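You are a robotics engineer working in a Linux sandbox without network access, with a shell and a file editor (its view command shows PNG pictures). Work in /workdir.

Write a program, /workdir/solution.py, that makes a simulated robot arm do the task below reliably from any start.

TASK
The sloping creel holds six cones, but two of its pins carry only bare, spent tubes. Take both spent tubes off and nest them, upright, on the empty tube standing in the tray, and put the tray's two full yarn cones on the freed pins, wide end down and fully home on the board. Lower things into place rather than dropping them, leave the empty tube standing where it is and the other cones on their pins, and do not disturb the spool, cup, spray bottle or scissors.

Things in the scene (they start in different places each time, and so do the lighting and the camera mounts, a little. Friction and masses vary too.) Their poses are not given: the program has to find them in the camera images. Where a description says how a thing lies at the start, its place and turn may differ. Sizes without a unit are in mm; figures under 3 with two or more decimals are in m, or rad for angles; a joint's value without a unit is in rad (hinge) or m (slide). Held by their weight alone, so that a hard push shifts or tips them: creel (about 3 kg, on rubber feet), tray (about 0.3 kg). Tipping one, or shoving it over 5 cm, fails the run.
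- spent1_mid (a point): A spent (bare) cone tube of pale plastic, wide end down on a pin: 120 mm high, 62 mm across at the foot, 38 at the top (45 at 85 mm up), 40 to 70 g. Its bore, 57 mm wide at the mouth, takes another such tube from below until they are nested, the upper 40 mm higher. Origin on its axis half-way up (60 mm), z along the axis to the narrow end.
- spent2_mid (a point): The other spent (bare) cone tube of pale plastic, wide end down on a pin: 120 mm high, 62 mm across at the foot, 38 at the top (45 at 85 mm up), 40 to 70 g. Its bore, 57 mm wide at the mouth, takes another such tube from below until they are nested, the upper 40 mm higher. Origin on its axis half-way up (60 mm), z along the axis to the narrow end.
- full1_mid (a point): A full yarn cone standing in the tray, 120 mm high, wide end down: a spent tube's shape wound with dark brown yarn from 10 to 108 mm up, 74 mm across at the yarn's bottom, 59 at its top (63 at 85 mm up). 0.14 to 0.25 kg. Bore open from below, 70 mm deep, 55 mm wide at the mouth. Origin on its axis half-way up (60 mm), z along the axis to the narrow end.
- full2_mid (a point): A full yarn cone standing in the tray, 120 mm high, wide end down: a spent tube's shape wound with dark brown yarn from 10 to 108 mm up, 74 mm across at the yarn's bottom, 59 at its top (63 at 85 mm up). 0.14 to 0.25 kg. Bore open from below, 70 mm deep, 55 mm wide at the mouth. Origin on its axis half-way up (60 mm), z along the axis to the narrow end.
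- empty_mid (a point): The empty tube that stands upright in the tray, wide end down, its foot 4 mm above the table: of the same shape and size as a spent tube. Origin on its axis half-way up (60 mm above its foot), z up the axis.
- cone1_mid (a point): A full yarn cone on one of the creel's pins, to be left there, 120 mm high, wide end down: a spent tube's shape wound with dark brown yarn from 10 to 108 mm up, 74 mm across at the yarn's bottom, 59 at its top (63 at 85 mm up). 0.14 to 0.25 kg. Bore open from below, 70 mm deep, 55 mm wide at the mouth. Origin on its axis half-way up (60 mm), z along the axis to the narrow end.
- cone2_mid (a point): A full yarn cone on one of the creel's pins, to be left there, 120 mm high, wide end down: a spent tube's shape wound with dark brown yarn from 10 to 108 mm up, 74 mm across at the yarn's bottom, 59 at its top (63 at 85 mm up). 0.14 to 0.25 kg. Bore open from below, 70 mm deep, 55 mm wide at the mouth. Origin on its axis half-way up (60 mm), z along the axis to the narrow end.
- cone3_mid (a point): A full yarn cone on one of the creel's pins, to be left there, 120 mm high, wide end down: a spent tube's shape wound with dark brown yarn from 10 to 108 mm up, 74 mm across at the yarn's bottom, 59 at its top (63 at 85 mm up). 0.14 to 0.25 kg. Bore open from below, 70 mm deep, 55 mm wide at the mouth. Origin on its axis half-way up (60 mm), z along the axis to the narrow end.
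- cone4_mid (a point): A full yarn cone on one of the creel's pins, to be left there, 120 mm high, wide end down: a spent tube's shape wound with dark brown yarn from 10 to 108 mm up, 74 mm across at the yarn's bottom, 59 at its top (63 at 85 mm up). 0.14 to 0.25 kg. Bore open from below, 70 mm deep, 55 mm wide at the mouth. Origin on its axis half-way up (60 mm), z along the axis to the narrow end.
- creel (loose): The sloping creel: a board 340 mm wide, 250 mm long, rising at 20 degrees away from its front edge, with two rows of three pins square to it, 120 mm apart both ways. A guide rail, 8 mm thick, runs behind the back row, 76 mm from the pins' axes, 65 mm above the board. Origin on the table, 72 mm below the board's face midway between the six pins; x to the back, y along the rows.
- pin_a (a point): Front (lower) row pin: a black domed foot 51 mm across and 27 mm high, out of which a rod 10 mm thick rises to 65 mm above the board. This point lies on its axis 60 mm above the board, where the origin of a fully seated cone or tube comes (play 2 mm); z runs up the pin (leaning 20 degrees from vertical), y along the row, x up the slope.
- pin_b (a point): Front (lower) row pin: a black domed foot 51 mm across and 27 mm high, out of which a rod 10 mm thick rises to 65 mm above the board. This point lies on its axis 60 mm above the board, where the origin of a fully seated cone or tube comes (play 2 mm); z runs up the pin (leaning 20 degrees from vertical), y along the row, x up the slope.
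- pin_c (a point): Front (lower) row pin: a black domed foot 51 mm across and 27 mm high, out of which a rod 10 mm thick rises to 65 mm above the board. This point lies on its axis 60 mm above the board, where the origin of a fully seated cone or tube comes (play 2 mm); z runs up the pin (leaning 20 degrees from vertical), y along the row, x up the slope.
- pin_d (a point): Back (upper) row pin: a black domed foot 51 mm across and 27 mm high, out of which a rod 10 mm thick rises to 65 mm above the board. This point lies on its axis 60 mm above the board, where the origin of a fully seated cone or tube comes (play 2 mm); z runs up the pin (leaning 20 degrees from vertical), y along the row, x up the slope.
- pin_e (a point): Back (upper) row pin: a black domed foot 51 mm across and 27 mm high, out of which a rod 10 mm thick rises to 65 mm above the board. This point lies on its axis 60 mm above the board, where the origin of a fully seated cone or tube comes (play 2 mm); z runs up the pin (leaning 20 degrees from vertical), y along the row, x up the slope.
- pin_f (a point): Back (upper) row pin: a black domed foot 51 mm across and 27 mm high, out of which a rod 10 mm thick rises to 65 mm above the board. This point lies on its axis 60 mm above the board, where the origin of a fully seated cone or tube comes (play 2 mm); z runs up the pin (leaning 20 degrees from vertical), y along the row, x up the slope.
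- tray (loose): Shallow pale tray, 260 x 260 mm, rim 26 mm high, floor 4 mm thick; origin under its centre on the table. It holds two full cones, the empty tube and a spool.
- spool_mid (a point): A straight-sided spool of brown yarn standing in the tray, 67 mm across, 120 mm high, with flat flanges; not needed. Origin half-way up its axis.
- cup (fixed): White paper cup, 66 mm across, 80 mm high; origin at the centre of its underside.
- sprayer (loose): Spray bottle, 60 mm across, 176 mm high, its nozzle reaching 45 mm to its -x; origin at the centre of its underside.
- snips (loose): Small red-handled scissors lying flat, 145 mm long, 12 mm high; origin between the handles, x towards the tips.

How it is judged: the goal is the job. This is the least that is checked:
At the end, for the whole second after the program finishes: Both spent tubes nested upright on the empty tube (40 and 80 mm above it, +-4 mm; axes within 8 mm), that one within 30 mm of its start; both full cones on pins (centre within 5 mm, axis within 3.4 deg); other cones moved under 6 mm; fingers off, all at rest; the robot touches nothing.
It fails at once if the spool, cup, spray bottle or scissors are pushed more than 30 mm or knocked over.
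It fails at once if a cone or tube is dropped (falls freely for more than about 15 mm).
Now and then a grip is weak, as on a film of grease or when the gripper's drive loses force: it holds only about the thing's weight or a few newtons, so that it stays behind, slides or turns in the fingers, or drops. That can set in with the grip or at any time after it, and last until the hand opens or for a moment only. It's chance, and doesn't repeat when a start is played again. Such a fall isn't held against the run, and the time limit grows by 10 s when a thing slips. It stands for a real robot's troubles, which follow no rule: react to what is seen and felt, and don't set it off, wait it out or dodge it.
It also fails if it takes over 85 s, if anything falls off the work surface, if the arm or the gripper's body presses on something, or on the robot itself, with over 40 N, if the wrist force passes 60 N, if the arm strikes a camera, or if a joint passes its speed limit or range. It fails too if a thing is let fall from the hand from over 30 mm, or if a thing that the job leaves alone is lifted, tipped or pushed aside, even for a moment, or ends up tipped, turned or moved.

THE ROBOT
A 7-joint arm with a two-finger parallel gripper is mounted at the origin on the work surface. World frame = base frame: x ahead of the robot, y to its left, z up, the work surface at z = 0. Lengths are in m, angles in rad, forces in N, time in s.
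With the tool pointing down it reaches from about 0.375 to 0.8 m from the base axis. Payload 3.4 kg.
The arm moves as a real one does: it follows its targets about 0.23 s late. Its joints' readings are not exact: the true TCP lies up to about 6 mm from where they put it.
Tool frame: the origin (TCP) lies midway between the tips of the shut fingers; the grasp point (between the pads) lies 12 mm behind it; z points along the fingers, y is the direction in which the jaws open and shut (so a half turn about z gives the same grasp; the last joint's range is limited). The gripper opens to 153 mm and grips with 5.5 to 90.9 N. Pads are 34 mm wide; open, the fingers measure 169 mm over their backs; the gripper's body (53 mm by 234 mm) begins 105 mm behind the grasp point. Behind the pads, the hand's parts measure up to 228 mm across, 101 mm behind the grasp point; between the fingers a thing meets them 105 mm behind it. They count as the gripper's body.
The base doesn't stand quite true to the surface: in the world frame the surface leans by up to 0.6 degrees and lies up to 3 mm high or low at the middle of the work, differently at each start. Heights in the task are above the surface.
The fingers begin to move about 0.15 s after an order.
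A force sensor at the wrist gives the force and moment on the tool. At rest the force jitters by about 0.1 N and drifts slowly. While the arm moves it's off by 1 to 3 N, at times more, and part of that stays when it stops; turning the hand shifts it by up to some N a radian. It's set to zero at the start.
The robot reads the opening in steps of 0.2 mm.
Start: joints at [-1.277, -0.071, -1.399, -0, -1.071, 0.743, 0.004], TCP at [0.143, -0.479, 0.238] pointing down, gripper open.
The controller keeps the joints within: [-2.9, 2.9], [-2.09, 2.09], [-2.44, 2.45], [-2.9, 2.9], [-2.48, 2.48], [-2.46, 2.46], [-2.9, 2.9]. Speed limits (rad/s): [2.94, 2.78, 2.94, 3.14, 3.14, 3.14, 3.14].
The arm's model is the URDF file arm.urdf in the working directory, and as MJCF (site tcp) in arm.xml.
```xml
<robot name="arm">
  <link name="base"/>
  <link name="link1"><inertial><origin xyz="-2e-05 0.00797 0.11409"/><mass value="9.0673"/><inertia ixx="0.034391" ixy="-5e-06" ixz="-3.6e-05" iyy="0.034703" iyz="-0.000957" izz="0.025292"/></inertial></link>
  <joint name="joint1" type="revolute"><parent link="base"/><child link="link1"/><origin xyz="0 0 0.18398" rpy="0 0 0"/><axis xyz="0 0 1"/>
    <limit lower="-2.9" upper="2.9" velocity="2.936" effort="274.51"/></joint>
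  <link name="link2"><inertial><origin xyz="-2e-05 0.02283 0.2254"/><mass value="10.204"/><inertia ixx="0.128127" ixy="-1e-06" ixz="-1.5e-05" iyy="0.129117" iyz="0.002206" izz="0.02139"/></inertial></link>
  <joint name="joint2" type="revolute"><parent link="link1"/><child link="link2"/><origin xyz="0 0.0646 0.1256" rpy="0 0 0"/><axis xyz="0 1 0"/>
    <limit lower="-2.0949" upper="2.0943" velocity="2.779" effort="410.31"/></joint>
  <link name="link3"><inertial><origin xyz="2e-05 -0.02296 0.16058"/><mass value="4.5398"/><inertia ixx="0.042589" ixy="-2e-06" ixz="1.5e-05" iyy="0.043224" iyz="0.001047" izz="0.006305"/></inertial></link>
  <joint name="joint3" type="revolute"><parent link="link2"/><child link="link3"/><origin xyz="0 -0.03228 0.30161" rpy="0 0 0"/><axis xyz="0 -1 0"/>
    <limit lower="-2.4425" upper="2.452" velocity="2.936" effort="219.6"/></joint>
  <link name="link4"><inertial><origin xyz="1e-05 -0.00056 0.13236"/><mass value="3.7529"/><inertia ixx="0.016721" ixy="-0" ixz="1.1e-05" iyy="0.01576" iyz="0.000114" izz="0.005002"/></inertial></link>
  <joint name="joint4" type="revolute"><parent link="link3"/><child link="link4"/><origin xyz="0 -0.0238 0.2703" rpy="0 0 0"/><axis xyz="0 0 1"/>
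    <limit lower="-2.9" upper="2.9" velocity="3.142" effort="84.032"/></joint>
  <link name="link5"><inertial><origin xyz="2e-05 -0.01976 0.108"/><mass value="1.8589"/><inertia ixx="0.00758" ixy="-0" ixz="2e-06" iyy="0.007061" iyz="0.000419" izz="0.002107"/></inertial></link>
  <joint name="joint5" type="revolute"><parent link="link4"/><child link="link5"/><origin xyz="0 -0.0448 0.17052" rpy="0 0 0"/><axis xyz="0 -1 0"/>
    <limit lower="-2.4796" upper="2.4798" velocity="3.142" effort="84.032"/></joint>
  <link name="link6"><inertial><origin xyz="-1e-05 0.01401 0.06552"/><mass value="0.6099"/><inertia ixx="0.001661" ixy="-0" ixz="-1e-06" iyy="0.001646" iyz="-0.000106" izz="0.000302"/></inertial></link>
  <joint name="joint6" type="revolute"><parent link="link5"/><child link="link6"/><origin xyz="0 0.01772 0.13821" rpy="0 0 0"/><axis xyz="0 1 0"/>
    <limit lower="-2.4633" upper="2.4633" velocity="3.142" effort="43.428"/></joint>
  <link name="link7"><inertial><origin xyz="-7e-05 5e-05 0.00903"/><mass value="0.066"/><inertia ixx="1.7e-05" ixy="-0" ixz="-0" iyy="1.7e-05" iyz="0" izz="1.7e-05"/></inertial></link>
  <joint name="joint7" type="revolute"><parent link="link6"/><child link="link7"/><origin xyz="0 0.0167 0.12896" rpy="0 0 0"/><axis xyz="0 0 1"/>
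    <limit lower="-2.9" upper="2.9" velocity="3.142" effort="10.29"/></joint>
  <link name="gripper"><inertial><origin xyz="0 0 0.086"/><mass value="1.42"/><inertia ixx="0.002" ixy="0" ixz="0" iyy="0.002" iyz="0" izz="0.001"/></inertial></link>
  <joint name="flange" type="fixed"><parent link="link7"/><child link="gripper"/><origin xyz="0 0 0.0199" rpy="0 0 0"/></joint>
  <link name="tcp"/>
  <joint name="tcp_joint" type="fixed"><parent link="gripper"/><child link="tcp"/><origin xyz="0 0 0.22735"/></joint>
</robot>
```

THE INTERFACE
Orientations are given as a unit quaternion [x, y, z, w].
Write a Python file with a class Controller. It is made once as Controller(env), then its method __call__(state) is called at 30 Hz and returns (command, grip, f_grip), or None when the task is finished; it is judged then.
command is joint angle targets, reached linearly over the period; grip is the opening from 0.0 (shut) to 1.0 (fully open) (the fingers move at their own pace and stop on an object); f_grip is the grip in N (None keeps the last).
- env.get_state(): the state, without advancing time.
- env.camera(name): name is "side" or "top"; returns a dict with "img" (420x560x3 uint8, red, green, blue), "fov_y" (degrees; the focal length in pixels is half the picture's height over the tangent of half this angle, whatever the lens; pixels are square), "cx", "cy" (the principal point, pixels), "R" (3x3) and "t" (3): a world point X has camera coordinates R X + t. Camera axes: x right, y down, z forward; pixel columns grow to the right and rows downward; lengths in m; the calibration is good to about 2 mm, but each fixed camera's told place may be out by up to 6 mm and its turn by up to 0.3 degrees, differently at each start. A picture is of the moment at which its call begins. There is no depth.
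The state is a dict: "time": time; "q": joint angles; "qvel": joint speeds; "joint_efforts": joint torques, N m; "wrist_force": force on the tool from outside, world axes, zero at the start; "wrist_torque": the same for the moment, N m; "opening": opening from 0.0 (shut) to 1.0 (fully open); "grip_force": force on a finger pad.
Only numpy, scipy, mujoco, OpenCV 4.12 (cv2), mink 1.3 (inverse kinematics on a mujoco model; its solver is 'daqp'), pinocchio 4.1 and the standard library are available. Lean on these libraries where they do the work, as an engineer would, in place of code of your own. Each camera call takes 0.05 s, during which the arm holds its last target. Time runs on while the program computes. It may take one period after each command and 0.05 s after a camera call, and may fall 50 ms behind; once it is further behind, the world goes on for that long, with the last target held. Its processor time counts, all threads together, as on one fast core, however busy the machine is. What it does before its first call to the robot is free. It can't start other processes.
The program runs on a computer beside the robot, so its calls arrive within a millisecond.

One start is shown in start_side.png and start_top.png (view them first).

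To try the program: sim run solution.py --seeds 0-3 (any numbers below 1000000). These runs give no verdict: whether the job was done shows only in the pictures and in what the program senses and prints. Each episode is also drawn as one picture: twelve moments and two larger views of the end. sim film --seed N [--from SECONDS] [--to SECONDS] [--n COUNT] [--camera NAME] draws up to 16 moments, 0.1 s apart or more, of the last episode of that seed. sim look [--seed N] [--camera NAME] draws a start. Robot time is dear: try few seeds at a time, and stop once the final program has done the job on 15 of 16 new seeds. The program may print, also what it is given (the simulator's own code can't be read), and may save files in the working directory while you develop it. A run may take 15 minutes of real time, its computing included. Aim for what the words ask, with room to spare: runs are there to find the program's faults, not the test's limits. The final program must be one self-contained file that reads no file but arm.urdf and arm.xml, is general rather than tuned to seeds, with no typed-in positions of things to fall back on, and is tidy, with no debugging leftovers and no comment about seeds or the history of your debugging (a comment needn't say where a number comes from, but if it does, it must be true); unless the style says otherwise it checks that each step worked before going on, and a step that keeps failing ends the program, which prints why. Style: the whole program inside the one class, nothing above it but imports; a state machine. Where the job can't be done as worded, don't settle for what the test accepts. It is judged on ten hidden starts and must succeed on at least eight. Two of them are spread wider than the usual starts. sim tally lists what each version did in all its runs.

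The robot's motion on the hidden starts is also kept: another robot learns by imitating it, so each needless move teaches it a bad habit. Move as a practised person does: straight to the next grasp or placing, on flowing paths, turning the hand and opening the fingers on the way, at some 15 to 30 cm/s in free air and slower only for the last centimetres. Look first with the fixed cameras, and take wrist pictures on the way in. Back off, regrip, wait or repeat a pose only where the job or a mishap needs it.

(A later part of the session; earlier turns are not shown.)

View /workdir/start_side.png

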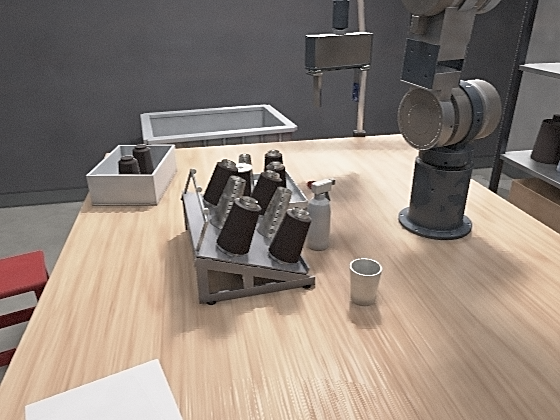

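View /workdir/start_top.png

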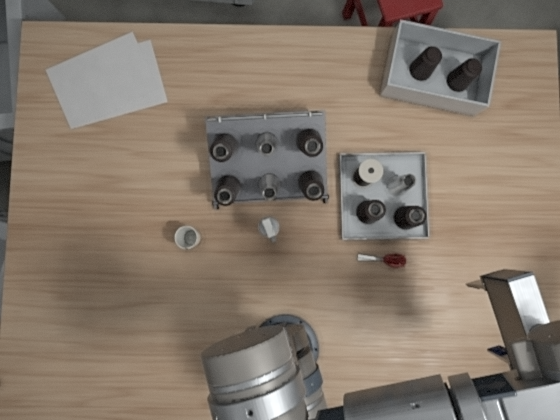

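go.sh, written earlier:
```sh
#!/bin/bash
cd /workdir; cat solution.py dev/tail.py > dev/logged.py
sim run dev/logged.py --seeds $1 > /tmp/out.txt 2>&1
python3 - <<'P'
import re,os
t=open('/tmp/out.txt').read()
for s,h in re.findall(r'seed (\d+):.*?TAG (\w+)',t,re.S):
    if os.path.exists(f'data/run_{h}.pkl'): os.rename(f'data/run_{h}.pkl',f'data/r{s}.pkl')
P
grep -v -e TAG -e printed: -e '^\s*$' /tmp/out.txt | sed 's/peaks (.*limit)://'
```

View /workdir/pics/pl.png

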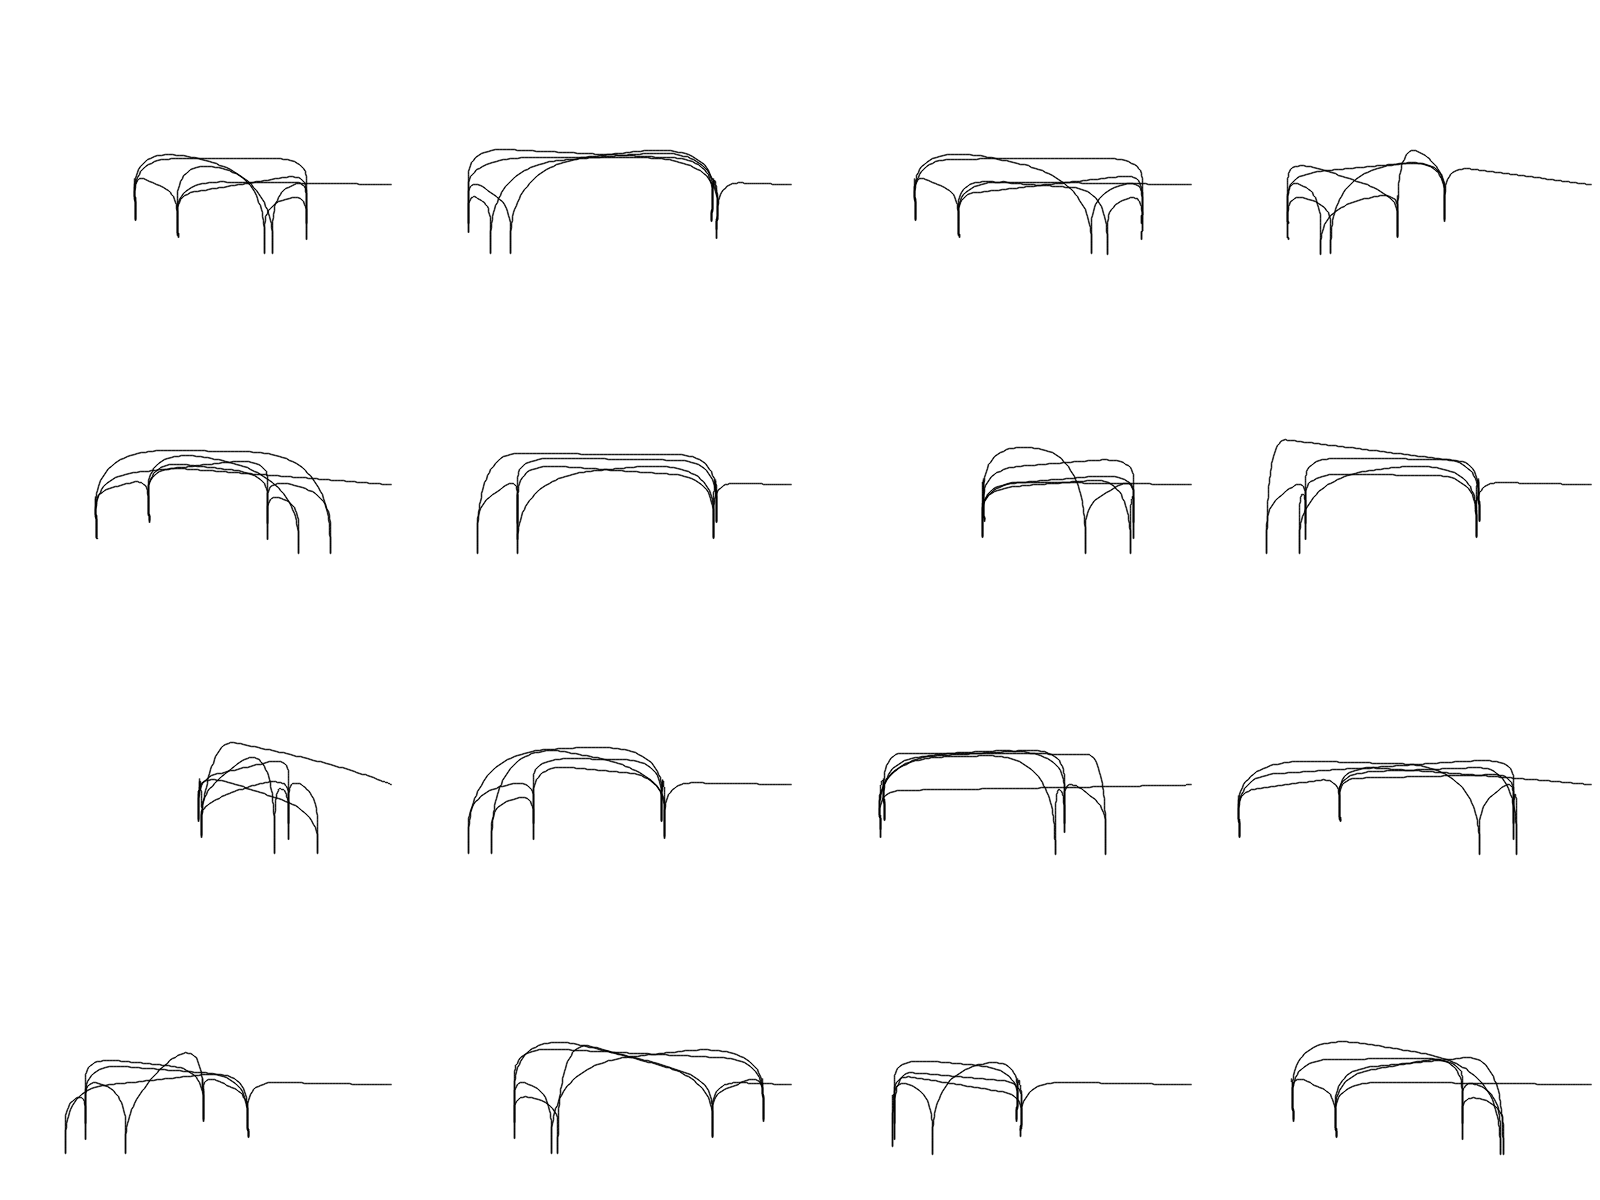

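```bash
cd /workdir; dev/go.sh 11-14 "dict(n=[0],u=(.3,1.))"; dev/go.sh 15-18 "dict(n=[1],u=(.3,1.))"; cat > dev/ends.py <<'E'
import sys,pickle,cv2,numpy as np
T=[]
for s in sys.argv[1:]:
    p=pickle.load(open(f'/workdir/data/r{s}.pkl','rb'))['pics']
    a=[c for n,_,c in p if n=='top'][-1]['img'][50:310,90:490,::-1]; b=[c for n,_,c in p if n=='side'][-1]['img'][110:370,90:440,::-1]
    im=cv2.resize(np.hstack([a,b]),None,fx=1.3,fy=1.3,interpolation=cv2.INTER_CUBIC); cv2.putText(im,s,(5,20),0,.7,(0,0,255),2); T.append(im)
if len(T)%2: T.append(0*T[0])
cv2.imwrite('/workdir/pics/ends.png',np.vstack([np.hstack(T[i:i+2]) for i in range(0,len(T),2)]))
E
python3 dev/ends.py 11 12 13 14 15 16 17 18
```

View /workdir/pics/ends.png

```text
seed 11: ran (12.36 s, 0.14 s of it while the program computed)
   {'wrist_N': 10.43, 'joint_speed': 0.31}
    Stopped at 10.9 s: review
    m(9,0.70) m(3,0.47) m(5,0.71) m(2,0.52) 4.3 tube@3 w=48.7 grip=64.7 hd=-6 INJECT 6.2 u=0.78 at [ 488. -124.  263.] m(3,0.72) [reopen 6.9] [review 7.3]
seed 12: ran (10.98 s, 0.13 s of it while the program computed)
   {'wrist_N': 9.31, 'joint_speed': 0.29}
    Stopped at 9.5 s: review
    m(6,0.64) m(4,0.64) m(6,0.81) m(1,0.70) 3.4 tube@1 w=49.4 grip=64.1 hd=-4 INJECT 5.0 u=0.65 at [433.  42. 274.] m(2,0.82) [reopen 5.6] [review 6.0]
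seed 13: ran (11.47 s, 0.33 s of it while the program computed)
   {'wrist_N': 8.71, 'joint_speed': 0.43}
    Stopped at 10.0 s: review
    m(2,0.70) m(1,0.70) m(7,0.77) 2.7 tube@1 w=48.7 grip=63.5 hd=27 INJECT 4.5 u=0.51 at [ 449. -122.  310.] [reopen 5.2] [review 5.6]
seed 14: ran (11.69 s, 0.14 s of it while the program computed)
   {'wrist_N': 11.57, 'joint_speed': 0.38}
    Stopped at 10.2 s: review
    m(4,0.63) m(2,0.62) m(7,0.82) m(4,0.70) 3.4 tube@2 w=48.9 grip=64.9 hd=5 m(1,0.85) INJECT 5.4 u=0.94 at [501. 211. 258.] 5.8 tube@2 w=48.9 grip=64.9 hd=5 [reopen 6.1] [review 6.5]
seed 11 drawn, picture: /workdir/pics/film_33_11.png
seed 12 drawn, picture: /workdir/pics/film_33_12.png
seed 13 drawn, picture: /workdir/pics/film_33_13.png
seed 14 drawn, picture: /workdir/pics/film_33_14.png
4 run
seed 15: ran (18.83 s, 0.23 s of it while the program computed)
   {'wrist_N': 14.69, 'joint_speed': 0.36}
    Stopped at 17.3 s: review
    m(4,0.57) m(0,0.50) m(7,0.80) m(3,0.69) 4.2 tube@1 w=48.5 grip=64.7 hd=-6 m(1,0.69) gap=0.1 slide=0.0 hd=-6
     m(2,0.65) 10.6 cone@7 w=64.4 grip=63.7 hd=-6 INJECT 12.2 u=0.53 at [ 502. -176.  308.] [reopen 12.8] [review 13.2]
seed 16: ran (18.84 s, 0.21 s of it while the program computed)
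   {'wrist_N': 14.16, 'joint_speed': 0.3}
    Stopped at 17.3 s: review
    m(10,0.67) m(3,0.67) m(4,0.80) m(1,0.85) 3.4 tube@4 w=49.4 grip=64.1 hd=-2 m(1,0.86) gap=-2.9 slide=0.0 hd=-2
     m(3,0.73) 10.3 cone@8 w=65.7 grip=64.7 hd=-2 INJECT 12.2 u=0.64 at [548.  88. 287.] [reopen 12.8] [review 13.2]
seed 17: ran (18.29 s, 0.49 s of it while the program computed)
   {'wrist_N': 14.27, 'joint_speed': 0.47}
    Stopped at 16.8 s: review
    m(6,0.67) m(3,0.73) m(3,0.74) m(3,0.73) 3.9 tube@0 w=49.6 grip=63.9 hd=-52 gap=-0.5 slide=0.0 hd=-12
     m(2,0.70) 10.6 cone@7 w=64.6 grip=63.8 hd=-2 INJECT 11.9 u=0.44 at [ 487. -214.  214.] [reopen 12.5] [review 12.9]
seed 18: ran (18.13 s, 0.23 s of it while the program computed)
   {'wrist_N': 14.67, 'joint_speed': 0.34}
    Stopped at 16.6 s: review
    m(4,0.72) m(1,0.75) m(5,0.76) m(1,0.78) 2.8 tube@0 w=48.9 grip=63.3 hd=-6 m(2,0.69) gap=0.9 slide=0.0 hd=-16
     m(1,0.72) 10.0 cone@8 w=64.0 grip=63.6 hd=-6 INJECT 11.6 u=0.48 at [570. 107. 293.] [reopen 12.3] [review 12.7]
seed 15 drawn, picture: /workdir/pics/film_37_15.png
seed 16 drawn, picture: /workdir/pics/film_37_16.png
seed 17 drawn, picture: /workdir/pics/film_37_17.png
seed 18 drawn, picture: /workdir/pics/film_37_18.png
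4 run
```

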